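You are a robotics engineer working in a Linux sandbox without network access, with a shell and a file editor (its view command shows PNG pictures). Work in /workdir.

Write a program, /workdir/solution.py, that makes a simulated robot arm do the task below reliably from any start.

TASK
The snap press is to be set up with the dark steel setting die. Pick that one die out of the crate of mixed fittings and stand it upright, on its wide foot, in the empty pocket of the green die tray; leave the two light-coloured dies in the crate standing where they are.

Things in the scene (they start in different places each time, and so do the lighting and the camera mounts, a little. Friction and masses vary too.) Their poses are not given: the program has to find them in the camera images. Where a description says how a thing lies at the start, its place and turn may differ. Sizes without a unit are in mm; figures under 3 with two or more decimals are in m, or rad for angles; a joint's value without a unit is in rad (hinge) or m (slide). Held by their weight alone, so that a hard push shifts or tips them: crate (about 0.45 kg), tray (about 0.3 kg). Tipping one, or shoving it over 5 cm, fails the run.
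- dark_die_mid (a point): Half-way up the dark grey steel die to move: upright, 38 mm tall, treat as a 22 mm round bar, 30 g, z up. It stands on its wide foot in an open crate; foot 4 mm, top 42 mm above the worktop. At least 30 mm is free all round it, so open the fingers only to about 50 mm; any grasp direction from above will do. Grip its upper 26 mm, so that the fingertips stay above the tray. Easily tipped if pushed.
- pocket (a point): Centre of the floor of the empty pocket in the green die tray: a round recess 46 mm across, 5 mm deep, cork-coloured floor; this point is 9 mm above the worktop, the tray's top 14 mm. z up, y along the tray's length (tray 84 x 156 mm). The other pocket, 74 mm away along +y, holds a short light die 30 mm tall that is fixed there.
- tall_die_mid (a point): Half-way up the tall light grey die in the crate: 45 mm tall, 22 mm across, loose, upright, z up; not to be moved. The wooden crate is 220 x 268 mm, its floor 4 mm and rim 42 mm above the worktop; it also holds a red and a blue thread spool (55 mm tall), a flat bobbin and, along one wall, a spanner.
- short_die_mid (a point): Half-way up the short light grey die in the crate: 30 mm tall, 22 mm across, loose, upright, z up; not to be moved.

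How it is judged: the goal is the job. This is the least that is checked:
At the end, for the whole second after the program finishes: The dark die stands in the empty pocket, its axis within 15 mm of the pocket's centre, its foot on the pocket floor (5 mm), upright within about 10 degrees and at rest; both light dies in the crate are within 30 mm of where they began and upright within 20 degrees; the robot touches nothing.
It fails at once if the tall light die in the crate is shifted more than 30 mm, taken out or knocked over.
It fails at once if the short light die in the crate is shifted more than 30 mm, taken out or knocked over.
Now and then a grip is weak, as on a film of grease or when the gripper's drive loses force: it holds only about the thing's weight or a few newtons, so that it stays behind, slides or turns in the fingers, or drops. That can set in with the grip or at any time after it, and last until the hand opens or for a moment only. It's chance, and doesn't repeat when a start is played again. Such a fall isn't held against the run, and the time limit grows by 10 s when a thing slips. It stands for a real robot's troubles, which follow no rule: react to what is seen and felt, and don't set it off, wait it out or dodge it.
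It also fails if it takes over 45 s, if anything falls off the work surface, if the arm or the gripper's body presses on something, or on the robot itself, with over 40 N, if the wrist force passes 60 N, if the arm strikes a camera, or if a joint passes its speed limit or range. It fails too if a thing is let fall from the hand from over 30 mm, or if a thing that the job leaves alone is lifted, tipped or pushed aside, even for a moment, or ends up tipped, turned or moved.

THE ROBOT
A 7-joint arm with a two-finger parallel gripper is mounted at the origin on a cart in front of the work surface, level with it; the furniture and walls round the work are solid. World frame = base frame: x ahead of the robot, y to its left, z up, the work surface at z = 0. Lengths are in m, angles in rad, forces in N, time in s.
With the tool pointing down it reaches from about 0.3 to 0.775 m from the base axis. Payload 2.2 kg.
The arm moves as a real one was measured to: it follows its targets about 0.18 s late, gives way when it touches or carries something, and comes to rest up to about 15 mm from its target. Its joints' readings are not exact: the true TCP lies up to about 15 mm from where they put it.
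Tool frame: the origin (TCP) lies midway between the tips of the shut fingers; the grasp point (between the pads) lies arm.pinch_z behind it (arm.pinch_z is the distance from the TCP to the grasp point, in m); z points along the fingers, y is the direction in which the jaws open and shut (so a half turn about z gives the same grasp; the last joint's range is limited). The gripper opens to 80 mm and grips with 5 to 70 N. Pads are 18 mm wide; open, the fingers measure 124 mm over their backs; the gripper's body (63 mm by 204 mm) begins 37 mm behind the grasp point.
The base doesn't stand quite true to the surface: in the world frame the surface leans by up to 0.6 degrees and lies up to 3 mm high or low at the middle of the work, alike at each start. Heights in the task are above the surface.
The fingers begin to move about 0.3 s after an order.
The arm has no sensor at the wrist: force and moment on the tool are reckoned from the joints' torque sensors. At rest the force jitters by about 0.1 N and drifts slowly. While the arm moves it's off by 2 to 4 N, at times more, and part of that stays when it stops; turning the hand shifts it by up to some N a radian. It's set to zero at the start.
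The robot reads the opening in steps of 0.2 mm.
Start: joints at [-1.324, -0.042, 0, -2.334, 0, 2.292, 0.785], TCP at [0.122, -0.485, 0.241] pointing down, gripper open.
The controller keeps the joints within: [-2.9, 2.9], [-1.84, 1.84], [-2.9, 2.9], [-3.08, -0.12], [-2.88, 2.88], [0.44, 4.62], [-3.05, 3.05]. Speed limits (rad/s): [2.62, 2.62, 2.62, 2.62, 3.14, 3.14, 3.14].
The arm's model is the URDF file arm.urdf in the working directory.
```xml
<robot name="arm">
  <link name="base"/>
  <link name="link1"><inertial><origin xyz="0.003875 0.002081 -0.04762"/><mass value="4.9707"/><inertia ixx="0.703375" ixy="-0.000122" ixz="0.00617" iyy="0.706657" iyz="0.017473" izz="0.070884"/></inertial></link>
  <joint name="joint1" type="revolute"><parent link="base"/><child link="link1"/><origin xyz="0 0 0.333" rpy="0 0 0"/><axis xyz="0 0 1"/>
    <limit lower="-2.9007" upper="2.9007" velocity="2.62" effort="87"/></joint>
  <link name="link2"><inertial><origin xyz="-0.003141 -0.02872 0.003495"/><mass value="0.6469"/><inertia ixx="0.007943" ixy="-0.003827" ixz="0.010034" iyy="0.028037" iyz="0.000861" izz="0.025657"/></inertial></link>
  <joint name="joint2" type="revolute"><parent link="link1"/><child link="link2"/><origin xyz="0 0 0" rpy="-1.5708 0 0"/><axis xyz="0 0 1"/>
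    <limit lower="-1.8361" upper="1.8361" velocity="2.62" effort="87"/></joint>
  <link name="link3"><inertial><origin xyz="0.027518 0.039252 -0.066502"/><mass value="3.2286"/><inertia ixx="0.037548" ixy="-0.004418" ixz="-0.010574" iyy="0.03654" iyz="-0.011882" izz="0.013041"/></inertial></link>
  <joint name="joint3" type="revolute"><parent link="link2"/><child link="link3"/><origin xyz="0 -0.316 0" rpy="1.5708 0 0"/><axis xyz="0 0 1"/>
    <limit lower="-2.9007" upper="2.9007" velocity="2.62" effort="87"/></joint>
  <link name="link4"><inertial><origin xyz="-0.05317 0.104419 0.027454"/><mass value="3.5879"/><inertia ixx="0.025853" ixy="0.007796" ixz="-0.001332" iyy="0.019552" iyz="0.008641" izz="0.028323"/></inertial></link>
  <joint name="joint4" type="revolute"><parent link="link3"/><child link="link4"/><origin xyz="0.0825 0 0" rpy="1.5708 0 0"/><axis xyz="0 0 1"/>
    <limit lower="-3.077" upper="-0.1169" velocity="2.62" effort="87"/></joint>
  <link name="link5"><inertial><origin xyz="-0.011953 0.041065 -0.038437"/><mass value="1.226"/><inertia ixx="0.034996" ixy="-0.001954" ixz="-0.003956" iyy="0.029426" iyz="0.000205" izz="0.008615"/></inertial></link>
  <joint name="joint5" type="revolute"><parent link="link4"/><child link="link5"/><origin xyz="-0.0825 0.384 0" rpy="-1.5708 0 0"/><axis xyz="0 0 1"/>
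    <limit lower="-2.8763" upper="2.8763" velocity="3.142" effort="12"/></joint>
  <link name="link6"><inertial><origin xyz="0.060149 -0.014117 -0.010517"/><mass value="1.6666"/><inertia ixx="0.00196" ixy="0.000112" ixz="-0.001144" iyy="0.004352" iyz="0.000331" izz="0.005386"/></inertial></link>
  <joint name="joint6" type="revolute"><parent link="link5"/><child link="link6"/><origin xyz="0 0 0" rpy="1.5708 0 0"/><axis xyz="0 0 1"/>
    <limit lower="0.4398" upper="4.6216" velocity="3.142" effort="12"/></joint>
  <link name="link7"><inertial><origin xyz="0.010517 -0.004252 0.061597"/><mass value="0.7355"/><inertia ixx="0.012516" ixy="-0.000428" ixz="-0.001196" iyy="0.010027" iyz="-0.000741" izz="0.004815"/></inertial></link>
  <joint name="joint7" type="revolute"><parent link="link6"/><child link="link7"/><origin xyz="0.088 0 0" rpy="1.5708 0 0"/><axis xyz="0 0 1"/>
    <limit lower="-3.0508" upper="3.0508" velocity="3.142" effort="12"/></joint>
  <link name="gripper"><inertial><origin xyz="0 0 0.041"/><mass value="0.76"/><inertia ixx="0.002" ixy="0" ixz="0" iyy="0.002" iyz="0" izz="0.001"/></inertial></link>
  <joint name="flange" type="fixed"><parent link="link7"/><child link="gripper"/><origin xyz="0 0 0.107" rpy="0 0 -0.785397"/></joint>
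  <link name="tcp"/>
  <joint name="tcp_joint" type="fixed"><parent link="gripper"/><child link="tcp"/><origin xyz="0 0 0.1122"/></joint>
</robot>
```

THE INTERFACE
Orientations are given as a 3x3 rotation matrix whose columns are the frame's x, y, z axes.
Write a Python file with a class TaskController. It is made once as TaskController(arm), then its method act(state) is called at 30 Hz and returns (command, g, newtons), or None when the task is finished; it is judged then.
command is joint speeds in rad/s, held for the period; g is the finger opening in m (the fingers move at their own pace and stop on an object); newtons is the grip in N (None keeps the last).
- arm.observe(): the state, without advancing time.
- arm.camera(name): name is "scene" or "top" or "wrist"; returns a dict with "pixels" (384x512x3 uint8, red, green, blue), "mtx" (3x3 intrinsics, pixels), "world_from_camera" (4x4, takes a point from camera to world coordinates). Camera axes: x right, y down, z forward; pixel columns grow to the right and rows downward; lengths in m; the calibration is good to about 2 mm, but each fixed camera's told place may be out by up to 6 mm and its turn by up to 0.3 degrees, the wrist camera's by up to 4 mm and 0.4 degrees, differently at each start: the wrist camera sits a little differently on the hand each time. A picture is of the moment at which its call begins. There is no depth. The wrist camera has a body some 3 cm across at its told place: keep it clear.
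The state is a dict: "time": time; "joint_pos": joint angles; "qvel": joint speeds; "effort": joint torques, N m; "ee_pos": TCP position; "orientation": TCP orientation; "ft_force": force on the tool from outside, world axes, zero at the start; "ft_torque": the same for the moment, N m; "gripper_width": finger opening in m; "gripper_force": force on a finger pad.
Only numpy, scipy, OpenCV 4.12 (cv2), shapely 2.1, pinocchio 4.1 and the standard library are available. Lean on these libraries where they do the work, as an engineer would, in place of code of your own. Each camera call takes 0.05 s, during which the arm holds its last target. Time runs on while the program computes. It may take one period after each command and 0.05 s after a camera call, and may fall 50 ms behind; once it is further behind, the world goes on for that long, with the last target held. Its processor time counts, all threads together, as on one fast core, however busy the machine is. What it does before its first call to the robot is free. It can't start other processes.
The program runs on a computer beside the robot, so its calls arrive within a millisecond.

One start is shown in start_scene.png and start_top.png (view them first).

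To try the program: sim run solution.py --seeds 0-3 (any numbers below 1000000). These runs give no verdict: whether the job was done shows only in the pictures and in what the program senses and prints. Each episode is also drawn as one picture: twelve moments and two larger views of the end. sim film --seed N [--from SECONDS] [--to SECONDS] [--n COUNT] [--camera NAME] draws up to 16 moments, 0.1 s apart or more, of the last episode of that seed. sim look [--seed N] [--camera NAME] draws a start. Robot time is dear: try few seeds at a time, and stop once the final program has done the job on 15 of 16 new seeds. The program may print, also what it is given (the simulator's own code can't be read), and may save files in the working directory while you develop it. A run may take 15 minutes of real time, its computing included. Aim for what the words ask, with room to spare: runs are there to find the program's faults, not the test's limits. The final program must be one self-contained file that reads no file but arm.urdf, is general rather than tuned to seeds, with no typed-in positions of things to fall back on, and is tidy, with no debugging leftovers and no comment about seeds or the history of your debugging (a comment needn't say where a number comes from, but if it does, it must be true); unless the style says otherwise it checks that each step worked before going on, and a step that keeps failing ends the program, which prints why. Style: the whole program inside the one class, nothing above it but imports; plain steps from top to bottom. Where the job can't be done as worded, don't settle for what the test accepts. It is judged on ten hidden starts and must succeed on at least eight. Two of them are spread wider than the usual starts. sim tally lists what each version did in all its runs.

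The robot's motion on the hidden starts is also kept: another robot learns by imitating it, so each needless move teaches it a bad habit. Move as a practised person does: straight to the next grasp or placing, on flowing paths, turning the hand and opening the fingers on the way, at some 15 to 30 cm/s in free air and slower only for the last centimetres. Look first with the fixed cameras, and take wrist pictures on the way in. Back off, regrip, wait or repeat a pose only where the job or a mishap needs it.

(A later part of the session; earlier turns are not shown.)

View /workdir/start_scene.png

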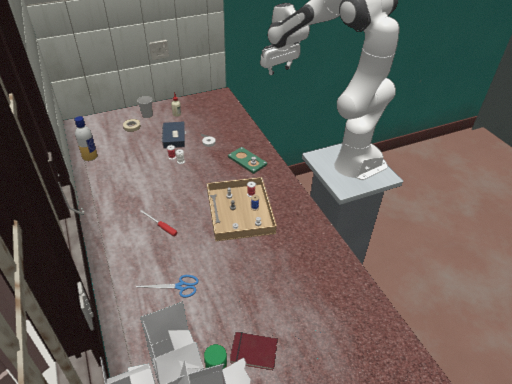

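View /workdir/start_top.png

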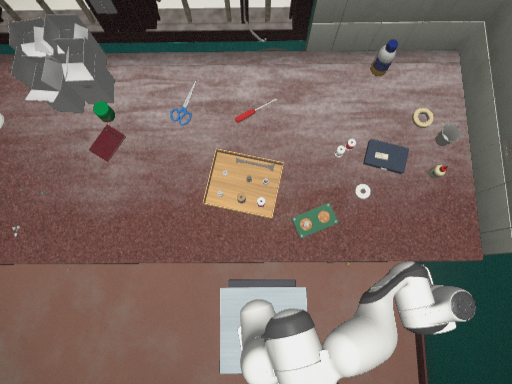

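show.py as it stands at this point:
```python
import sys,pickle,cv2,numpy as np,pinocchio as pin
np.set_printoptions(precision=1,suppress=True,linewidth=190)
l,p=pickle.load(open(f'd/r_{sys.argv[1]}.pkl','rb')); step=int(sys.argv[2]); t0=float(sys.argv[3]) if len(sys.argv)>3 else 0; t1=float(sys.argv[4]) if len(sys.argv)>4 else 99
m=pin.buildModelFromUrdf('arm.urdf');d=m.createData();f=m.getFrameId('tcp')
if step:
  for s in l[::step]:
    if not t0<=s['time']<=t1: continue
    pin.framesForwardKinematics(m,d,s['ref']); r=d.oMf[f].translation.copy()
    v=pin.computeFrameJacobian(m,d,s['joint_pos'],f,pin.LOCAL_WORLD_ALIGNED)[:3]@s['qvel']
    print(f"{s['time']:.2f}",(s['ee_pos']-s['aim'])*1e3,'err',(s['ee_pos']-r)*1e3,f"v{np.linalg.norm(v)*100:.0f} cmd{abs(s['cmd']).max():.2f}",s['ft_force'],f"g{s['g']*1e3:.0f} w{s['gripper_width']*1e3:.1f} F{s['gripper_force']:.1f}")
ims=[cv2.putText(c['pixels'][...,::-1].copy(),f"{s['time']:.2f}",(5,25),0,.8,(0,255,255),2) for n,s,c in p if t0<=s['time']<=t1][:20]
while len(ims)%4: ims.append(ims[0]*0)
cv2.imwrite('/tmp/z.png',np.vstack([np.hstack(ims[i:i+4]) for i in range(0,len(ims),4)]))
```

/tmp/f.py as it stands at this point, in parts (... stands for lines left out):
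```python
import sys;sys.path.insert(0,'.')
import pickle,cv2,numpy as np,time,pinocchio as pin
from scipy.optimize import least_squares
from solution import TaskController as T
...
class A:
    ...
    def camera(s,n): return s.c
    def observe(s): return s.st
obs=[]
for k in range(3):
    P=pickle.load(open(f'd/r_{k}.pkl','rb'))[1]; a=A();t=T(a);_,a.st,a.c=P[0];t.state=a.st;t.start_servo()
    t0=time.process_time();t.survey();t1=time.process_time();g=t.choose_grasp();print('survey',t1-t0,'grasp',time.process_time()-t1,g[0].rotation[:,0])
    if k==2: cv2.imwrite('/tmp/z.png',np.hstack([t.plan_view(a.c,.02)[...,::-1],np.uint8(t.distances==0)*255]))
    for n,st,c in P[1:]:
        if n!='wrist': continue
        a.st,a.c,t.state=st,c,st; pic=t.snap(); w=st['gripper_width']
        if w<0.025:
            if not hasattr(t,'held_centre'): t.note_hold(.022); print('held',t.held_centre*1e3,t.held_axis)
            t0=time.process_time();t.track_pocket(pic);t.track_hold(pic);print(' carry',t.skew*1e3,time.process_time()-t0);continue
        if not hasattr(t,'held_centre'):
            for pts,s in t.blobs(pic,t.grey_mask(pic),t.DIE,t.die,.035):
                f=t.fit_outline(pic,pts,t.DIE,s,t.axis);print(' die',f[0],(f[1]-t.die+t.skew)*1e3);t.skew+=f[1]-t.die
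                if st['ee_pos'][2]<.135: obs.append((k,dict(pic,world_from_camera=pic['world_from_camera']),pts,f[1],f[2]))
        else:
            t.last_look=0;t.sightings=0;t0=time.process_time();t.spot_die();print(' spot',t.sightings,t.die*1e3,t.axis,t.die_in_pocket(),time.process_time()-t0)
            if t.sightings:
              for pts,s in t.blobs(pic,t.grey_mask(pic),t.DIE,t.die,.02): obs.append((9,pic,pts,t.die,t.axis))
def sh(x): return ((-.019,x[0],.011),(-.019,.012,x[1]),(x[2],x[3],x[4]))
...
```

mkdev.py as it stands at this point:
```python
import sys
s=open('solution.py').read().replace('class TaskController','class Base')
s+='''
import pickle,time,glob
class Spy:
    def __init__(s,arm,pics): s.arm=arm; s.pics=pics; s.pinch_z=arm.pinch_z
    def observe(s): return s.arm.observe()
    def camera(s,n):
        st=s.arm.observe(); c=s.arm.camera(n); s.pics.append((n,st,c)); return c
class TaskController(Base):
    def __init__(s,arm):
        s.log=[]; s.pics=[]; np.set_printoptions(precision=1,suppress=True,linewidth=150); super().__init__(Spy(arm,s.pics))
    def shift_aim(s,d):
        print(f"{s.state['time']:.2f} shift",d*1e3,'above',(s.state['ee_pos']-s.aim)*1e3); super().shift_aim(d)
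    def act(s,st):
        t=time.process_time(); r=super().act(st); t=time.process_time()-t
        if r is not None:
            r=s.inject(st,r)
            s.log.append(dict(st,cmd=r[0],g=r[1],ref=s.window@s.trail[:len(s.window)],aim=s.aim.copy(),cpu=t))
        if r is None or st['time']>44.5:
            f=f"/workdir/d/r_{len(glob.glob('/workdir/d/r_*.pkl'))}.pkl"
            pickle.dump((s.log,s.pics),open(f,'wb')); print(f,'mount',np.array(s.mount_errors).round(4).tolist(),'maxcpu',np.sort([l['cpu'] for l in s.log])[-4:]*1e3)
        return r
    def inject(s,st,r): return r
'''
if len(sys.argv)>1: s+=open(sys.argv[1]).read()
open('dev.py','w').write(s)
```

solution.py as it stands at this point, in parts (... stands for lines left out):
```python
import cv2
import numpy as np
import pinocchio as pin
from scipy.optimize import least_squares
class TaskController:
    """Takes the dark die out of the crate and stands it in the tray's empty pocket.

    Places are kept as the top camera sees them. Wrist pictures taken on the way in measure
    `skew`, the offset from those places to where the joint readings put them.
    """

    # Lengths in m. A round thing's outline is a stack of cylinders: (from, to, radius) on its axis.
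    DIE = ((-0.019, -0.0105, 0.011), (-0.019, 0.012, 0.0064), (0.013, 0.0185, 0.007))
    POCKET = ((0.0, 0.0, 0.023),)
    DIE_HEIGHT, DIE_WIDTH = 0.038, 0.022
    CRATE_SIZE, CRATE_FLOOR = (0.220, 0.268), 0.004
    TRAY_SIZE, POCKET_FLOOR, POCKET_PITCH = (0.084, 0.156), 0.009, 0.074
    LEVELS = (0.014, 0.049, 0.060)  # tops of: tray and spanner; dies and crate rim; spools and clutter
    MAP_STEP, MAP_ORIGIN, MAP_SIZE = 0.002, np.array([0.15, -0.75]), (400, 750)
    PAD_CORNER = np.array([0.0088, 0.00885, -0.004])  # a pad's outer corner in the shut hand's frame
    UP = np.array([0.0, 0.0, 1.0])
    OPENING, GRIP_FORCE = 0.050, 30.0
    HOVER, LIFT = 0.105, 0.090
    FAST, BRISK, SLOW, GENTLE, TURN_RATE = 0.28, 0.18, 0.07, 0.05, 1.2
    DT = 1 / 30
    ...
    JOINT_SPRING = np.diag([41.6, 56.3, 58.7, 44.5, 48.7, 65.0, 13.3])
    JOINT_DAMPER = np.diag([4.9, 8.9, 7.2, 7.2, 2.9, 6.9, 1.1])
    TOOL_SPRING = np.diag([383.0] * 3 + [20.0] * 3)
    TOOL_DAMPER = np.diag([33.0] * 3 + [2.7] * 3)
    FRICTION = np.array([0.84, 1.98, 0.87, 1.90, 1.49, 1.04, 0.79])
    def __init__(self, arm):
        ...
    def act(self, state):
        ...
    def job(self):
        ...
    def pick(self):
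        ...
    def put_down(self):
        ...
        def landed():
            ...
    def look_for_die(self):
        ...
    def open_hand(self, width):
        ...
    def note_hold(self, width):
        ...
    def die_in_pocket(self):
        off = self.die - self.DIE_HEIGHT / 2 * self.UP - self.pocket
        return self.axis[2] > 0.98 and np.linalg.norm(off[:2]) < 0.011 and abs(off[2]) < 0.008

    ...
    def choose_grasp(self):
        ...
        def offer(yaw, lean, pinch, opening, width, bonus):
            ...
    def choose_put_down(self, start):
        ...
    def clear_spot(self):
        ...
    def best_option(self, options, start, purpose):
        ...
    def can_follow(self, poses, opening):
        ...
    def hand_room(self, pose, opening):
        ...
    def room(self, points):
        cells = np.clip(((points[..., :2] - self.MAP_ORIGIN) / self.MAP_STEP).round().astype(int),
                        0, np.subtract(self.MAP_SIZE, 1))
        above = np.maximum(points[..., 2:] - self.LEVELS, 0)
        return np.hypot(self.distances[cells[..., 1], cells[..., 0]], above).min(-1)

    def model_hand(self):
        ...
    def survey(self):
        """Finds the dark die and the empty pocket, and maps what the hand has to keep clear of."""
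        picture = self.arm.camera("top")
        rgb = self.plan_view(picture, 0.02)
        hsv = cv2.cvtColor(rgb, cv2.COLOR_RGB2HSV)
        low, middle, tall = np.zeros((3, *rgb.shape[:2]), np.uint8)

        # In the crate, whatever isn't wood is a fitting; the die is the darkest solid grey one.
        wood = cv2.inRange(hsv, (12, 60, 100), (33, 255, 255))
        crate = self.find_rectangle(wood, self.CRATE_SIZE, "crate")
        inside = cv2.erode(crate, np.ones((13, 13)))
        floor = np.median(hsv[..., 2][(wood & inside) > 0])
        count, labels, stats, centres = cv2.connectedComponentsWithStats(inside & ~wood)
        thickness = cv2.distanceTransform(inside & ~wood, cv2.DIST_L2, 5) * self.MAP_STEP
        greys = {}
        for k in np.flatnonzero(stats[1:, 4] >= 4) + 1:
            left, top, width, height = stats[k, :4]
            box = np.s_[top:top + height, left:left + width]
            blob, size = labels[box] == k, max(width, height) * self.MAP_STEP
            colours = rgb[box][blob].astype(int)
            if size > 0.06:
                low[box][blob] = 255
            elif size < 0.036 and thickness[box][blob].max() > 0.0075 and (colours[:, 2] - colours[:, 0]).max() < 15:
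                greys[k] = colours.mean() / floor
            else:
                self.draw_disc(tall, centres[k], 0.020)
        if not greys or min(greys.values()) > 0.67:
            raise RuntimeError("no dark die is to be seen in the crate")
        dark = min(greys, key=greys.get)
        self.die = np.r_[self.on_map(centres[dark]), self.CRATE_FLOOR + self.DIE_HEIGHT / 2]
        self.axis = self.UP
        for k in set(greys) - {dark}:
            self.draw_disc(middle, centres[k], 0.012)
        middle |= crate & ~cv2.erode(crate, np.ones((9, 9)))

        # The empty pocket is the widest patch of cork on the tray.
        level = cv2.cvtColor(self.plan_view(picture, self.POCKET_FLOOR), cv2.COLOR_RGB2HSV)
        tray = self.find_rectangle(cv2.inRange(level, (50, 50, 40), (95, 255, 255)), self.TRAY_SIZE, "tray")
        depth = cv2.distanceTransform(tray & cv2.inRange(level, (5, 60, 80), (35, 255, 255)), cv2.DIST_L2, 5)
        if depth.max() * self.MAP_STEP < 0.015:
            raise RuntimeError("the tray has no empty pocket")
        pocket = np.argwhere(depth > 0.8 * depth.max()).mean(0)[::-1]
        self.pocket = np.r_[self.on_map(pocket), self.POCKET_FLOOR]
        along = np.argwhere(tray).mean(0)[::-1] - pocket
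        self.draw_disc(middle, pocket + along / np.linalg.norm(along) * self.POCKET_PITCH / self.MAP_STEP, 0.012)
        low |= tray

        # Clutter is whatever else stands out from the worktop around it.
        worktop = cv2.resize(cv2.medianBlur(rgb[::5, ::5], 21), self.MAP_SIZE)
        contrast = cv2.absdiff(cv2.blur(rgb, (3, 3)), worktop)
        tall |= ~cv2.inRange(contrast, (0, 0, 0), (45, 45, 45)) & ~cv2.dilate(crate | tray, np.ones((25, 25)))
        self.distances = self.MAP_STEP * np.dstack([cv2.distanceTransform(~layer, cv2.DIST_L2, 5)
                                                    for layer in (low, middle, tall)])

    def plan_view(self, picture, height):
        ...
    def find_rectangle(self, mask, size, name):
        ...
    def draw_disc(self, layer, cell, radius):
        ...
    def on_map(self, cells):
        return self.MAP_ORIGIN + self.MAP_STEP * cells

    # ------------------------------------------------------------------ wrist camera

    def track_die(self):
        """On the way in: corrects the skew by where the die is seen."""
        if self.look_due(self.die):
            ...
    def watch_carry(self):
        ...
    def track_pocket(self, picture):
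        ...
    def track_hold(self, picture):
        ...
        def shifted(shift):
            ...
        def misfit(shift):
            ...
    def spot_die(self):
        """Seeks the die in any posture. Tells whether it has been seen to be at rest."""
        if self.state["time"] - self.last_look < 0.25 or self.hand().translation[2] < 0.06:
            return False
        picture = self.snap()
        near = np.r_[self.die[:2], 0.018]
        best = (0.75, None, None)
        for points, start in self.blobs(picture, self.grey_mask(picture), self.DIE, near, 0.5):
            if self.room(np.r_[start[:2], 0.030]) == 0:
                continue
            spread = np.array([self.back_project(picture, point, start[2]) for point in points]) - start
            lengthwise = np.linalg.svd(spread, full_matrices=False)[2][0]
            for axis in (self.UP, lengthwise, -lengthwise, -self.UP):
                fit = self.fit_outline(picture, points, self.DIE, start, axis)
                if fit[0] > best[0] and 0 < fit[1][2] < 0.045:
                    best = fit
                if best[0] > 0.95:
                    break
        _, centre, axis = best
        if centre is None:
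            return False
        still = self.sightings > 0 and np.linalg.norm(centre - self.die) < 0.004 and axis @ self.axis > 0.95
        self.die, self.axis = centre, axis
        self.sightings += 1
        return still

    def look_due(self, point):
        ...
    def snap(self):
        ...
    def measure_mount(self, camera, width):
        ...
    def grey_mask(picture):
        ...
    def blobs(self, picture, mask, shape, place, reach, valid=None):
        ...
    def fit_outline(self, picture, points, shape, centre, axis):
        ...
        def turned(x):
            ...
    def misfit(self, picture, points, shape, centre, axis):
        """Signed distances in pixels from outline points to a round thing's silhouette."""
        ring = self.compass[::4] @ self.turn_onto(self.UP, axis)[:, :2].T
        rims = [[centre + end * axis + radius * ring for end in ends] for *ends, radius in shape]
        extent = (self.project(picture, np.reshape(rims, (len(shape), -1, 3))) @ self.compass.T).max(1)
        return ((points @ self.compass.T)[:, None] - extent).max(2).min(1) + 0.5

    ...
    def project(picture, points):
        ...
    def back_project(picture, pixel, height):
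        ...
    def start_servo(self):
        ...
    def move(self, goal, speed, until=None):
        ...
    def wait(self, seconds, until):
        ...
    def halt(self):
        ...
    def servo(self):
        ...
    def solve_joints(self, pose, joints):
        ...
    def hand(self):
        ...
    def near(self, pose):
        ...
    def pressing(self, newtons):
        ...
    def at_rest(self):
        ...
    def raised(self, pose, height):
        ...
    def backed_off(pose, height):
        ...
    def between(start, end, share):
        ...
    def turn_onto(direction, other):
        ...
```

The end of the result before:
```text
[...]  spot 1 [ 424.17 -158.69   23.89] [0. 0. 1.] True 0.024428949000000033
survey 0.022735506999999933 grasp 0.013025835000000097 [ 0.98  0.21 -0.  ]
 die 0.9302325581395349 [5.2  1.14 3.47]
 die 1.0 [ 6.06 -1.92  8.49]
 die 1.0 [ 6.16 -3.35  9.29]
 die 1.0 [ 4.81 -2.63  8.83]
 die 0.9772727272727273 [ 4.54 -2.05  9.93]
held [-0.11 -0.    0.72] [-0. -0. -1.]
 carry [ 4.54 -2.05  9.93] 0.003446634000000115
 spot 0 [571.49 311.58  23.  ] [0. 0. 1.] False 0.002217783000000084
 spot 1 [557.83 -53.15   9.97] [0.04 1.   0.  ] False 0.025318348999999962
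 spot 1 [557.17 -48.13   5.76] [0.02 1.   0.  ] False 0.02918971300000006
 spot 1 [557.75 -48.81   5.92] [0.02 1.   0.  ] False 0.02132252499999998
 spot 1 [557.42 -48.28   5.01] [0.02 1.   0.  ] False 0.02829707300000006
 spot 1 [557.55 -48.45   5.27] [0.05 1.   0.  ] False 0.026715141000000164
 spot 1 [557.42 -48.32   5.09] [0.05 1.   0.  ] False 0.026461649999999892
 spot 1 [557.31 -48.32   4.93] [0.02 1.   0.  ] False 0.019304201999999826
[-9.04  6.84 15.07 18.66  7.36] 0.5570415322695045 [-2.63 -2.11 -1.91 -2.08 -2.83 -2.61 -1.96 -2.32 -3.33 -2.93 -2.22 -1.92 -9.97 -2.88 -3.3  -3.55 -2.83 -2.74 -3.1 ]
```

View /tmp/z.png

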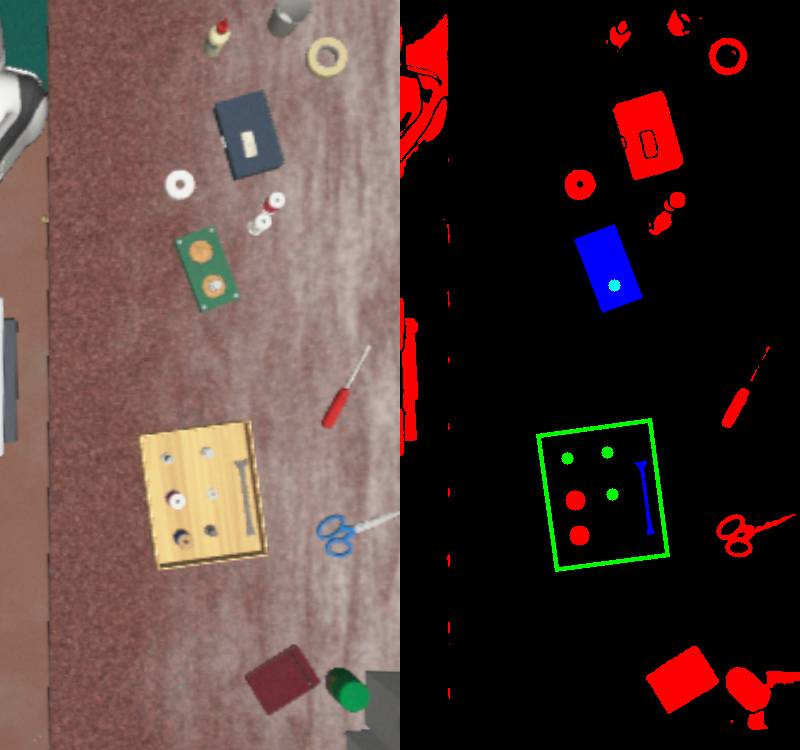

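```bash
cd /workdir; sed -i '/^def sh/,$d' /tmp/f.py; sed -i "s/obs.append((k,dict(pic,world_from_camera=pic\['world_from_camera'\]),pts,f\[1\],f\[2\]))/obs.append((k,pic,pts,f[1],f[2],(t.skew-f[1]+t.die)[2]))/; s/t.die,t.axis))$/t.die,t.axis,0))/; s/<.135/<.15/" /tmp/f.py; cat >> /tmp/f.py <<'E'
def sh(x): return ((-.019,x[0],x[5]),(-.019,.012,x[1]),(x[2],x[3],x[4]))
x0=np.r_[-.0105,.0064,.013,.0185,.007,.011,0,np.concatenate([o[3] for o in obs])]
def res(x):
    C=x[7:].reshape(-1,3); r=[t.misfit(o[1],o[2],sh(x),C[i],o[4])+x[6]*1e3 for i,o in enumerate(obs)]
    z=np.array([C[i,2]+o[5] for i,o in enumerate(obs)]);k=np.array([o[0] for o in obs])
    for j in range(3): r.append((z[k==j]-z[k==j].mean())*1e3); r.append([(z[k==j].mean()-.023-.009)*500])
    r.append([(C[i,2]-(.028 if o[4][2]>.5 else .011))*300 for i,o in enumerate(obs) if o[0]==9])
    return np.r_[np.concatenate(r),(x[3]-.0187)*3e3]
s=least_squares(res,x0,x_scale=1e-3,loss='soft_l1');print(s.x[:7]*1e3,s.fun.std())
for o in obs: print(o[0],(t.fit_outline(o[1],o[2],t.DIE,o[3],o[4])[1][2]+o[5])*1e3,(least_squares(lambda c:t.misfit(o[1],o[2],sh(s.x),c,o[4])+s.x[6]*1e3,o[3],x_scale=1e-3,loss='cauchy').x[2]+o[5])*1e3)
E
python /tmp/f.py | tail -32
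```

```text
 spot 0 [571.49 311.58  23.  ] [0. 0. 1.] False 0.0023343929999999347
 spot 1 [557.83 -53.15   9.97] [0.04 1.   0.  ] False 0.026442600999999843
 spot 1 [557.17 -48.13   5.76] [0.02 1.   0.  ] False 0.03263215800000019
 spot 1 [557.75 -48.81   5.92] [0.02 1.   0.  ] False 0.023782927000000065
 spot 1 [557.42 -48.28   5.01] [0.02 1.   0.  ] False 0.03193464699999993
 spot 1 [557.55 -48.45   5.27] [0.05 1.   0.  ] False 0.029270093000000053
 spot 1 [557.42 -48.32   5.09] [0.05 1.   0.  ] False 0.029583464999999975
 spot 1 [557.31 -48.32   4.93] [0.02 1.   0.  ] False 0.021766315000000036
[-9.58  6.34 14.22 17.23  6.9  10.39 -0.52] 0.5847799297788734
0 32.15706334069274 36.351698716118456
0 32.43373533900111 36.227249535233625
0 31.60326554553243 35.532813431418965
0 31.800518910306177 35.31106401991445
0 31.375605822676693 34.83556955528462
9 27.38423093260751 31.415239609850598
1 23.346690242737203 28.313417960408735
1 27.556070908562457 31.705467362928065
1 30.130032683036926 33.95102645595097
1 30.75047288456429 34.3306368143788
9 23.895708139331436 27.971279802406944
2 26.473618598524375 31.26562436322997
2 31.493300163367877 35.246698316892804
2 32.2947851304143 36.0803736876206
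2 31.833317634837066 35.54686921292914
2 32.92535460422444 36.297788095808485
9 9.97338620991203 6.990113346775707
9 5.762490337685997 9.947582006866458
9 5.919149951513126 9.932787605425915
9 5.011755431484289 8.724271467686766
9 5.270633449167609 9.37655226775635
9 5.086289976624967 9.423023836215314
9 4.9344345923245445 8.947741804345144
```

```bash
cd /workdir; sed -i 's/(x\[3\]-.0187)\*3e3\]/(x[3]-.0187)*3e4,(x[5]-.011)*3e4]/; s/<.15:/<.125:/' /tmp/f.py; python /tmp/f.py | tail -22
```

```text
 spot 1 [557.42 -48.28   5.01] [0.02 1.   0.  ] False 0.03014827600000003
 spot 1 [557.55 -48.45   5.27] [0.05 1.   0.  ] False 0.02759851099999988
 spot 1 [557.42 -48.32   5.09] [0.05 1.   0.  ] False 0.0270323910000001
 spot 1 [557.31 -48.32   4.93] [0.02 1.   0.  ] False 0.02037397399999996
[-8.72  6.93 14.47 18.68  7.35 11.    0.37] 0.5948475425734596
0 31.60326554553243 31.116096882808932
0 31.800518910306177 30.813457690903675
0 31.375605822676693 30.383965583653367
9 27.38423093260751 26.866517285318356
1 30.130032683036926 29.461482739695878
1 30.75047288456429 29.73108814574096
9 23.895708139331436 23.431265368051104
2 32.2947851304143 31.811889564048958
2 31.833317634837066 31.005007102586827
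2 32.92535460422444 31.890093665715906
9 9.97338620991203 2.6291527636381957
9 5.762490337685997 6.1996614082458805
9 5.919149951513126 6.2703426884329705
9 5.011755431484289 5.04042613163146
9 5.270633449167609 5.710863905547899
9 5.086289976624967 5.978174062215229
9 4.9344345923245445 5.258231107736002
```

```bash
cd /workdir; python - <<'E'
s=open('solution.py').read()
def R(a,b):
    global s
    assert s.count(a)==1,a
    s=s.replace(a,b)
R("((-0.019, -0.0105, 0.011), (-0.019, 0.012, 0.0064), (0.013, 0.0185, 0.007))","((-0.019, -0.009, 0.0109), (-0.019, 0.014, 0.0068), (0.014, 0.0186, 0.0072))")
R(".max(2).min(1) + 0.5",".max(2).min(1) + 0.6")
R('''        off = self.die - self.DIE_HEIGHT / 2 * self.UP - self.pocket
        return self.axis[2] > 0.98 and np.linalg.norm(off[:2]) < 0.011 and abs(off[2]) < 0.008
''','''        return self.axis[2] > 0.98 and np.linalg.norm((self.die - self.pocket)[:2]) < 0.011
''')
R('''        cells = np.clip(((points[..., :2] - self.MAP_ORIGIN) / self.MAP_STEP).round().astype(int),
                        0, np.subtract(self.MAP_SIZE, 1))
''','')
R("self.distances[cells[..., 1], cells[..., 0]]","self.distances[self.map_index(points)]")
R('''        return self.MAP_ORIGIN + self.MAP_STEP * cells
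''','''        return self.MAP_ORIGIN + self.MAP_STEP * cells

    def map_index(self, points):
        cells = ((points[..., :2] - self.MAP_ORIGIN) / self.MAP_STEP).round().astype(int)
        cells = np.clip(cells, 0, np.subtract(self.MAP_SIZE, 1))
        return cells[..., 1], cells[..., 0]
''')
R('''        low |= tray
''','''        low |= tray
        self.floors = np.select([depth * self.MAP_STEP > 0.010, tray > 0, crate > 0],
                                [self.POCKET_FLOOR, self.LEVELS[0], self.CRATE_FLOOR])
''')
R('''        still = self.sightings''','''        height = self.floors[self.map_index(centre)] + (self.DIE_HEIGHT if abs(axis[2]) > 0.7 else self.DIE_WIDTH) / 2
        centre = self.back_project(picture, self.project(picture, centre), height)
        still = self.sightings''')
R("0 < fit[1][2] < 0.045","-0.005 < fit[1][2] < 0.045")
open('solution.py','w').write(s)
s=open('mkdev.py').read()
a=s.index("    def shift_aim"); b=s.index("    def act(s,st)")
s=s[:a]+'''    def best_option(s,o,start,purpose):
        r=super().best_option(o,start,purpose); print(f"{s.state['time']:.2f}",purpose,r[0].translation*1e3,'rpy',np.degrees(pin.rpy.matrixToRpy(r[0].rotation)),r[1:],'room %.1f'%(1e3*s.hand_room(r[0],r[1]))); return r
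    def halt(s):
        print(f"{s.state['time']:.2f} halt at",(s.hand().act(s.held_centre)-s.pocket-[0,0,.019])*1e3,'f %.1f'%(s.state['ft_force'][2]-s.free_force)); super().halt()
    def note_hold(s,w):
        super().note_hold(w); print(f"{s.state['time']:.2f} held",s.held_centre*1e3,s.held_axis,'sightings',s.sightings,'skew',s.skew*1e3)
    def die_in_pocket(s):
        print(f"{s.state['time']:.2f} seen",(s.die-s.pocket)*1e3,s.axis,'skew',s.skew*1e3); return super().die_in_pocket()
'''+s[b:]
s=s.replace("aim=s.aim.copy()","aim=s.skew.copy()").replace("'mount',np.array(s.mount_errors).round(4).tolist()","'mount',len(s.mount_errors),np.ptp(s.mount_errors,axis=0)*1e3").replace(">44.5",">54.5")
open('mkdev.py','w').write(s)
E
python mkdev.py; sim run dev.py --seeds 3-6
```

```text
seed 3: ran (19.7 s)
  peaks (forces smoothed over 0.04 s; joint_speed as a share of its limit): {'wrist_N': 5.48, 'joint_speed': 0.32}
  printed:
    0.00 grasp the die [462.3 246.6  24.2] rpy [180.  -0.  72.] (0.05, 0.0, 0.022) room 10.2
    4.65 held [0.1 0.  0.7] [-0. -0. -1.] sightings 4 skew [10.   6.9  7.2]
    4.65 put the die down [ 442.6 -187.    28.7] rpy [180.    0.1  20. ] (0.041999999999999996, np.float64(-7.435389753947646e-22)) room 14.7
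    8.02 halt at [ 0.1  0.1 -1.8] f 2.9
    12.70 seen [ -3.3 -11.4  19. ] [0. 0. 1.] skew [5.1 1.2 8. ]
    12.70 grasp the die [ 439.3 -198.3   29.2] rpy [180.  -0.  36.] (0.05, 0.0, 0.022) room 15.2
    15.18 held [0.5 0.  0.7] [ 0. -0. -1.] sightings 3 skew [ 8.8 11.2  6. ]
    15.18 put the die down [ 442.3 -187.2   28.7] rpy [180.  -0.  40.] (0.041999999999999996, np.float64(6.41665254113524e-23)) room 14.7
    16.97 halt at [ 0.4  0.6 -2.1] f 8.3
    18.15 seen [ 2.2 -1.3 19. ] [0. 0. 1.] skew [5.3 0.7 8.1]
    The dark die stands in the pocket.
    /workdir/d/r_6.pkl mount 3 [0. 0. 0.] maxcpu [46.4 63.3 74.8 79.3]
seed 4: ran (10.57 s)
  peaks (forces smoothed over 0.04 s; joint_speed as a share of its limit): {'wrist_N': 6.81, 'joint_speed': 0.31}
  printed:
    0.00 grasp the die [567.1 247.7  24.2] rpy [180.  -0.  24.] (0.05, 0.0, 0.022) room 10.2
    4.85 held [0.3 0.  0.7] [-0. -0. -1.] sightings 4 skew [14.9 -3.2  8.3]
    4.85 put the die down [ 432.9 -132.7   28.7] rpy [180.    0.1 -20. ] (0.041999999999999996, np.float64(5.351947509066669e-22)) room 14.7
    7.87 halt at [0.6 0.5 3.9] f 7.1
    9.02 seen [ 2.8 -1.3 19. ] [0. 0. 1.] skew [12.4 -8.5  7.4]
    The dark die stands in the pocket.
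    /workdir/d/r_5.pkl mount 3 [0.1 0.  0.1] maxcpu [17.3 29.6 37.2 62.1]
seed 5: ran (10.68 s)
  peaks (forces smoothed over 0.04 s; joint_speed as a share of its limit): {'wrist_N': 6.43, 'joint_speed': 0.29}
  printed:
    0.00 grasp the die [609.2 121.5  24.2] rpy [180.  -0.  48.] (0.05, 0.0, 0.022) room 10.4
    4.58 held [0.3 0.  0.7] [-0. -0. -1.] sightings 4 skew [10.6 -1.7  8.3]
    4.58 put the die down [ 522.7 -245.    28.7] rpy [180.   0.  10.] (0.041999999999999996, np.float64(-1.3677096611084511e-21)) room 14.7
    7.98 halt at [ 0.8 -0.1  0.1] f 2.5
    9.17 seen [ 0.8 -2.4 19. ] [0. 0. 1.] skew [ 5.6 -6.5  7.6]
    The dark die stands in the pocket.
    /workdir/d/r_3.pkl mount 3 [0.  0.  0.1] maxcpu [15.2 28.7 58.2 73.1]
seed 6: ran (11.43 s)
  peaks (forces smoothed over 0.04 s; joint_speed as a share of its limit): {'wrist_N': 6.01, 'joint_speed': 0.31}
  printed:
    0.00 grasp the die [551.1 266.2  24.2] rpy [180.   0. -18.] (0.05, 0.0, 0.022) room 10.0
    4.92 held [ 0.1 -0.   0.6] [-0. -0. -1.] sightings 4 skew [11.6  1.9  8.6]
    4.92 put the die down [ 435.4 -292.9   28.6] rpy [180.    0.1 -80. ] (0.041999999999999996, np.float64(-3.3663781646672216e-21)) room 14.6
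    8.70 halt at [ 0.  -0.2 -0.8] f 13.1
    9.88 seen [ 0.4 -2.5 19. ] [0. 0. 1.] skew [ 4.8 -3.5  8.1]
    The dark die stands in the pocket.
    /workdir/d/r_4.pkl mount 3 [0. 0. 0.] maxcpu [14.2 33.1 58.6 74.3]
seed 3 drawn, picture: /workdir/pics/film_12_3.png
seed 4 drawn, picture: /workdir/pics/film_12_4.png
seed 5 drawn, picture: /workdir/pics/film_12_5.png
seed 6 drawn, picture: /workdir/pics/film_12_6.png
4 run
```

```bash
cd /workdir; python show.py 5 1 7.2 8.5; echo; python show.py 4 1 8.2 9.3; echo; python show.py 6 2 7.4 9.2; python show.py 6 0 6.5 13.2
```

View /tmp/z.png

```text
7.22 [ 432.2 -130.1  111.3] err [-2.5 -0.8  2.6] v11 cmd0.49 [ 2.8 -1.7  1.3] g0 w21.7 F30.0
7.25 [ 432.1 -132.1  108.1] err [-2.2 -1.   3.4] v12 cmd0.45 [ 2.7 -1.   1.4] g0 w21.7 F30.0
7.28 [ 433.7 -133.7  104.9] err [-1.6 -0.2 11.8] v14 cmd0.97 [ 3.5 -0.8  1.4] g0 w21.7 F30.0
7.37 [ 434.3 -133.3   91. ] err [-0.8  0.3  3.5] v19 cmd0.34 [3.6 0.4 0.5] g0 w21.7 F30.0
7.40 [ 434.3 -132.9   84.8] err [-0.7  0.8  3. ] v19 cmd0.38 [ 2.2 -0.3 -0.7] g0 w21.7 F30.0
7.43 [ 434.2 -132.4   78.6] err [-0.7  1.3  2.5] v18 cmd0.21 [ 2.4 -0.1 -0.4] g0 w21.7 F30.0
7.47 [ 434.4 -132.1   72.7] err [-0.3  1.5  2. ] v18 cmd0.13 [ 2.9 -0.8 -1.1] g0 w21.7 F30.0
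7.50 [ 434.7 -132.    66.9] err [0.1 1.5 1.4] v17 cmd0.12 [ 1.8  0.1 -0.7] g0 w21.7 F30.0
7.53 [ 435.2 -133.3   61.1] err [0.9 1.2 6.7] v16 cmd0.33 [ 3.1 -0.1 -0.8] g0 w21.7 F30.0
7.62 [ 434.8 -133.2   49. ] err [ 0.7  1.2 -2. ] v13 cmd0.14 [ 3.  -0.3 -1.4] g0 w21.7 F30.0
7.65 [ 434.5 -133.1   45.2] err [ 0.6  1.2 -2.9] v10 cmd0.15 [ 2.2 -0.2 -1.6] g0 w21.7 F30.0
7.68 [ 434.3 -133.    42.1] err [ 0.5  1.2 -3.5] v8 cmd0.14 [ 2.1 -1.  -1.5] g0 w21.7 F30.0
7.72 [ 434.2 -133.    39.6] err [ 0.6  1.1 -3.9] v7 cmd0.14 [ 3.  -0.5 -0.9] g0 w21.7 F30.0
7.75 [ 434.2 -132.9   37.6] err [ 0.7  1.1 -4. ] v5 cmd0.13 [ 3.3  0.3 -1.1] g0 w21.7 F30.0
7.78 [ 434.1 -132.8   35.9] err [ 0.9  0.9 -1.3] v5 cmd0.34 [ 3.7 -0.1 -1.3] g0 w21.7 F30.0
7.87 [ 433.5 -132.3   32.6] err [ 0.3  1.4 -4.7] v3 cmd2.00 [2.8 1.5 5.7] g42 w21.7 F30.0
7.90 [ 434.  -132.4   32.6] err [ 0.9  1.3 -4.6] v2 cmd0.35 [4.3 0.5 0.5] g42 w21.7 F30.0
7.93 [ 434.3 -132.4   32.6] err [ 1.1  1.2 -4.7] v1 cmd0.07 [3.  1.4 3.8] g42 w21.7 F30.0
7.97 [ 434.4 -132.5   32.6] err [ 1.2  1.2 -4.6] v0 cmd0.17 [3.3 1.  1.6] g42 w21.7 F30.0
8.00 [ 434.3 -132.5   32.8] err [ 1.1  1.2 -4.4] v1 cmd0.45 [ 3.3  1.2 -1.1] g42 w21.7 F30.0
8.03 [ 434.3 -132.6   33.3] err [ 1.1  1.  -3.9] v2 cmd0.57 [ 3.5  1.1 -1.1] g42 w21.7 F30.0
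8.07 [ 434.6 -132.8   33.9] err [ 1.4  0.7 -3. ] v2 cmd0.38 [ 3.5  0.7 -1. ] g42 w21.7 F30.0
8.10 [ 435.  -133.    34.6] err [ 1.7  0.5 -2. ] v2 cmd0.15 [ 3.2  0.3 -0.6] g42 w21.7 F30.0
8.13 [ 435.2 -133.1   35. ] err [ 1.9  0.2 -1.2] v1 cmd0.06 [ 3.6  0.4 -0.4] g42 w21.7 F30.0
8.17 [ 435.2 -133.1   35. ] err [ 1.9  0.1 -0.7] v1 cmd0.03 [ 2.7  0.4 -1.5] g42 w21.7 F30.0
8.20 [ 435.1 -133.    34.8] err [ 1.7 -0.  -0.3] v1 cmd0.11 [ 3.6  0.8 -0.9] g42 w22.8 F0.0
8.23 [ 435.  -133.    34.6] err [ 1.6 -0.2  0.1] v1 cmd0.16 [ 3.8  0.7 -0.8] g42 w25.0 F0.0
8.27 [ 434.9 -133.    34.5] err [ 1.5 -0.3  0.6] v1 cmd0.20 [ 3.7  1.  -0.7] g42 w27.8 F0.0
8.30 [ 434.9 -133.    34.4] err [ 1.4 -0.4  1. ] v0 cmd0.45 [ 3.4  0.9 -0.5] g42 w30.9 F0.0
8.33 [ 434.8 -133.    34.4] err [ 1.4 -0.6  1.4] v0 cmd0.79 [ 3.4  1.1 -0.4] g42 w34.1 F0.0
8.37 [ 434.9 -133.    34.4] err [ 1.4 -0.6  1.6] v0 cmd0.37 [ 3.5  0.9 -0.6] g42 w37.4 F0.0
8.40 [ 434.9 -133.    34.4] err [ 1.4 -0.7  1.7] v0 cmd0.39 [ 3.5  1.  -0.5] g42 w39.7 F0.0
8.43 [ 434.9 -133.    34.5] err [ 1.4 -0.7  1.7] v0 cmd0.44 [ 3.5  1.1 -0.8] g42 w40.8 F0.0
8.47 [ 434.8 -133.    34.7] err [ 1.4 -0.7  1.5] v1 cmd0.48 [ 3.3  1.  -1.1] g42 w41.4 F0.0
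8.50 [ 434.8 -133.1   35.3] err [ 1.3 -0.8  1.3] v3 cmd0.51 [ 3.3  1.  -1.3] g42 w41.8 F0.0

8.20 [ 436.7 -294.3   62.1] err [0.4 0.9 6.5] v16 cmd0.30 [-0.8  0.   0.2] g0 w21.7 F30.0
8.28 [ 436.2 -294.    50. ] err [ 0.1  1.1 -2. ] v13 cmd0.14 [-0.8  0.5 -0.8] g0 w21.7 F30.0
8.32 [ 436.  -293.8   46.2] err [ 0.   1.1 -2.7] v10 cmd0.15 [-0.5  0.8 -1.4] g0 w21.7 F30.0
8.35 [ 435.8 -293.6   43. ] err [ 0.   1.1 -3.1] v8 cmd0.13 [-0.6  0.5 -0.7] g0 w21.7 F30.0
8.38 [ 435.8 -293.5   40.5] err [ 0.1  1.1 -3.3] v7 cmd0.13 [-0.8 -0.1 -0.4] g0 w21.7 F30.0
8.42 [ 435.7 -293.3   38.4] err [ 0.1  1.1 -3.3] v6 cmd0.13 [-0.4  0.6 -0.3] g0 w21.7 F30.0
8.45 [ 435.8 -293.9   35.9] err [ 0.2  0.9 -0.6] v5 cmd0.28 [-0.7  0.2 -0. ] g0 w21.7 F30.0
8.53 [ 435.5 -293.4   32.4] err [-0.1  1.2 -2.4] v4 cmd0.07 [-0.6  0.2  0.3] g0 w21.7 F30.0
8.57 [ 435.4 -293.2   31.3] err [-0.3  1.2 -1.9] v3 cmd0.08 [-0.5  0.6  0.5] g0 w21.7 F30.0
8.60 [ 435.3 -293.    30.3] err [-0.4  1.2 -1.4] v3 cmd0.06 [-0.7  0.5  0.7] g0 w21.7 F30.0
8.63 [ 435.3 -293.    29.4] err [-0.4  1.  -0.9] v3 cmd0.10 [-0.6  0.8  0.3] g0 w21.7 F30.0
8.67 [ 435.3 -293.    28.5] err [-0.3  0.9 -0.5] v3 cmd0.12 [-0.9  0.8  0.1] g0 w21.7 F30.0
8.70 [ 435.4 -293.1   27.8] err [-0.2  0.8 -1.1] v2 cmd1.16 [-3.   2.6 12.7] g42 w21.7 F30.0
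8.73 [ 435.8 -293.4   28. ] err [ 0.2  0.5 -1. ] v0 cmd0.07 [-0.2  0.4  1. ] g42 w21.7 F30.0
8.77 [ 435.9 -293.4   27.9] err [ 0.2  0.4 -1. ] v0 cmd0.03 [-0.7  0.9  2.4] g42 w21.7 F30.0
8.80 [ 435.8 -293.5   28. ] err [ 0.2  0.4 -1. ] v0 cmd0.05 [-0.4  0.8  1.7] g42 w21.7 F30.0
8.83 [ 435.8 -293.6   28. ] err [ 0.2  0.3 -0.9] v0 cmd0.07 [-0.5  0.7  0.6] g42 w21.7 F30.0
8.87 [ 435.8 -293.7   28. ] err [ 0.1  0.2 -0.9] v0 cmd0.05 [-0.6  0.4  0.6] g42 w21.7 F30.0
8.90 [ 435.7 -293.8   28. ] err [ 0.1  0.  -0.8] v0 cmd0.04 [-0.5  0.3  0.6] g42 w21.7 F30.0
8.93 [ 435.6 -293.9   28. ] err [-0.  -0.2 -0.8] v0 cmd0.03 [-0.6  0.4  0.4] g42 w21.7 F30.0
8.97 [ 435.5 -294.    28. ] err [-0.1 -0.3 -0.7] v0 cmd0.02 [-0.4  0.6  0.5] g42 w21.7 F30.0
9.00 [ 435.5 -294.    28. ] err [-0.1 -0.5 -0.5] v0 cmd0.01 [-0.5  0.9  0.4] g42 w21.7 F30.0
9.03 [ 435.5 -294.1   28. ] err [-0.  -0.6 -0.4] v0 cmd0.02 [-0.5  0.8  0.8] g42 w22.9 F0.0
9.07 [ 435.5 -294.1   28. ] err [-0.  -0.7 -0.3] v0 cmd0.03 [-0.3  0.9  0.7] g42 w25.1 F0.0
9.10 [ 435.5 -294.1   28. ] err [-0.  -0.8 -0.1] v0 cmd0.09 [-0.4  0.7  0.7] g42 w27.9 F0.0
9.13 [ 435.5 -294.1   28. ] err [ 0.  -0.9 -0. ] v0 cmd0.32 [-0.3  0.7  0.6] g42 w30.9 F0.0
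9.17 [ 435.5 -294.1   28. ] err [ 0.  -0.9  0.1] v0 cmd0.40 [-0.4  0.7  0.6] g42 w34.2 F0.0
9.20 [ 435.5 -294.1   28. ] err [ 0.1 -1.   0.2] v0 cmd0.32 [-0.5  0.6  0.6] g42 w37.4 F0.0
9.23 [ 435.5 -294.1   28.1] err [ 0.1 -1.   0.2] v0 cmd0.35 [-0.5  0.7  0.5] g42 w39.7 F0.0
9.27 [ 435.6 -294.1   28.3] err [ 0.1 -1.1  0.2] v1 cmd0.38 [-0.4  0.3  0.1] g42 w40.8 F0.0
9.30 [ 435.8 -294.3   28.8] err [ 0.4 -1.3  0.3] v3 cmd0.41 [-0.1  0.1 -0.2] g42 w41.4 F0.0

7.47 [ 443.9 -187.2   50.1] err [-0.1  0.9 -2.5] v11 cmd0.17 [-1.8 -0.9 -3. ] g0 w21.7 F29.9
7.53 [ 443.6 -187.1   44.2] err [-0.1  0.9 -3.8] v7 cmd0.16 [-0.8 -1.  -2. ] g0 w21.7 F29.9
7.60 [ 443.6 -187.4   40.4] err [ 0.1  0.9 -1.6] v4 cmd0.46 [-0.7 -1.4 -1.3] g0 w21.7 F29.9
7.72 [ 443.  -186.9   36.2] err [-0.3  1.2 -2.3] v3 cmd0.11 [-0.9 -0.5 -0.9] g0 w21.7 F29.9
7.78 [ 442.8 -186.8   34.2] err [-0.3  1.  -0.8] v3 cmd0.03 [-1.4 -0.4 -1.4] g0 w21.7 F29.9
7.85 [ 442.8 -186.9   31.9] err [-0.2  0.7  0.1] v4 cmd0.05 [-1.2 -0.7 -1. ] g0 w21.7 F29.9
7.92 [ 442.7 -186.9   29.4] err [-0.2  0.5  0.2] v4 cmd0.12 [-1.1 -1.1 -1.5] g0 w21.7 F29.9
7.98 [ 442.5 -186.8   27.2] err [-0.2  0.4 -0.2] v3 cmd0.09 [-1.3 -0.4 -1.7] g0 w21.7 F29.9
8.05 [ 443.1 -187.1   27. ] err [ 0.4  0.2 -0.4] v0 cmd0.03 [-1.  -0.8 -0.7] g42 w21.7 F29.9
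8.12 [ 443.1 -187.1   26.9] err [ 0.3  0.1 -0.4] v0 cmd0.07 [-1.4 -0.8 -0.5] g42 w21.7 F29.9
8.18 [ 443.1 -187.1   26.9] err [ 0.3  0.1 -0.4] v0 cmd0.07 [-1.4 -0.8 -0.5] g42 w21.7 F29.9
8.25 [ 443.1 -187.1   26.9] err [ 0.3  0.  -0.3] v0 cmd0.04 [-1.4 -0.6 -0.7] g42 w21.7 F29.9
8.32 [ 443.1 -187.1   26.9] err [ 0.3 -0.  -0.2] v0 cmd0.01 [-1.5 -0.8 -0.6] g42 w21.7 F29.9
8.38 [ 443.1 -187.1   26.9] err [ 0.3 -0.1 -0.1] v0 cmd0.03 [-1.4 -0.8 -0.6] g42 w25.1 F0.0
8.45 [ 443.1 -187.1   26.9] err [ 0.3 -0.2  0. ] v0 cmd0.34 [-1.5 -0.8 -0.8] g42 w30.9 F0.0
8.52 [ 443.1 -187.1   26.9] err [ 0.3 -0.2  0.1] v0 cmd0.34 [-1.5 -0.7 -0.8] g42 w37.5 F0.0
8.58 [ 443.1 -187.2   27.1] err [ 0.4 -0.3  0. ] v1 cmd0.42 [-1.4 -0.5 -1.5] g42 w40.8 F0.0
8.65 [ 443.8 -187.5   28.4] err [ 1.  -0.6  0.1] v4 cmd0.52 [-1.1 -0.3 -1.8] g42 w41.8 F0.0
8.72 [ 444.5 -188.    31.5] err [ 1.7 -1.1 -0.2] v7 cmd0.53 [-1.7 -0.1 -2. ] g42 w41.9 F0.0
8.78 [ 444.6 -188.5   37.1] err [ 1.6 -1.5 -1. ] v11 cmd0.49 [-1.7 -0.4 -2.7] g42 w41.9 F0.0
8.85 [ 444.3 -189.    45.6] err [ 1.3 -1.9 -1.7] v15 cmd0.44 [-1.4 -0.2 -3.1] g42 w41.9 F0.0
8.92 [ 444.  -189.6   56.8] err [ 0.9 -2.5 -1.7] v18 cmd0.35 [-2.  -0.4 -2.3] g42 w42.1 F0.0
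9.03 [ 443.3 -189.8   79.1] err [ 0.2 -2.6  0. ] v19 cmd0.13 [-1.5 -0.4 -1.4] g42 w42.1 F0.0
9.10 [ 442.7 -189.4   90.6] err [-0.3 -2.3  1.2] v16 cmd0.11 [-1.2 -0.8 -0.7] g42 w42.1 F0.0
9.17 [ 441.8 -188.8   99.6] err [-1.1 -1.8  2.3] v12 cmd0.28 [-2.  -0.8 -0.7] g42 w42.1 F0.0
```

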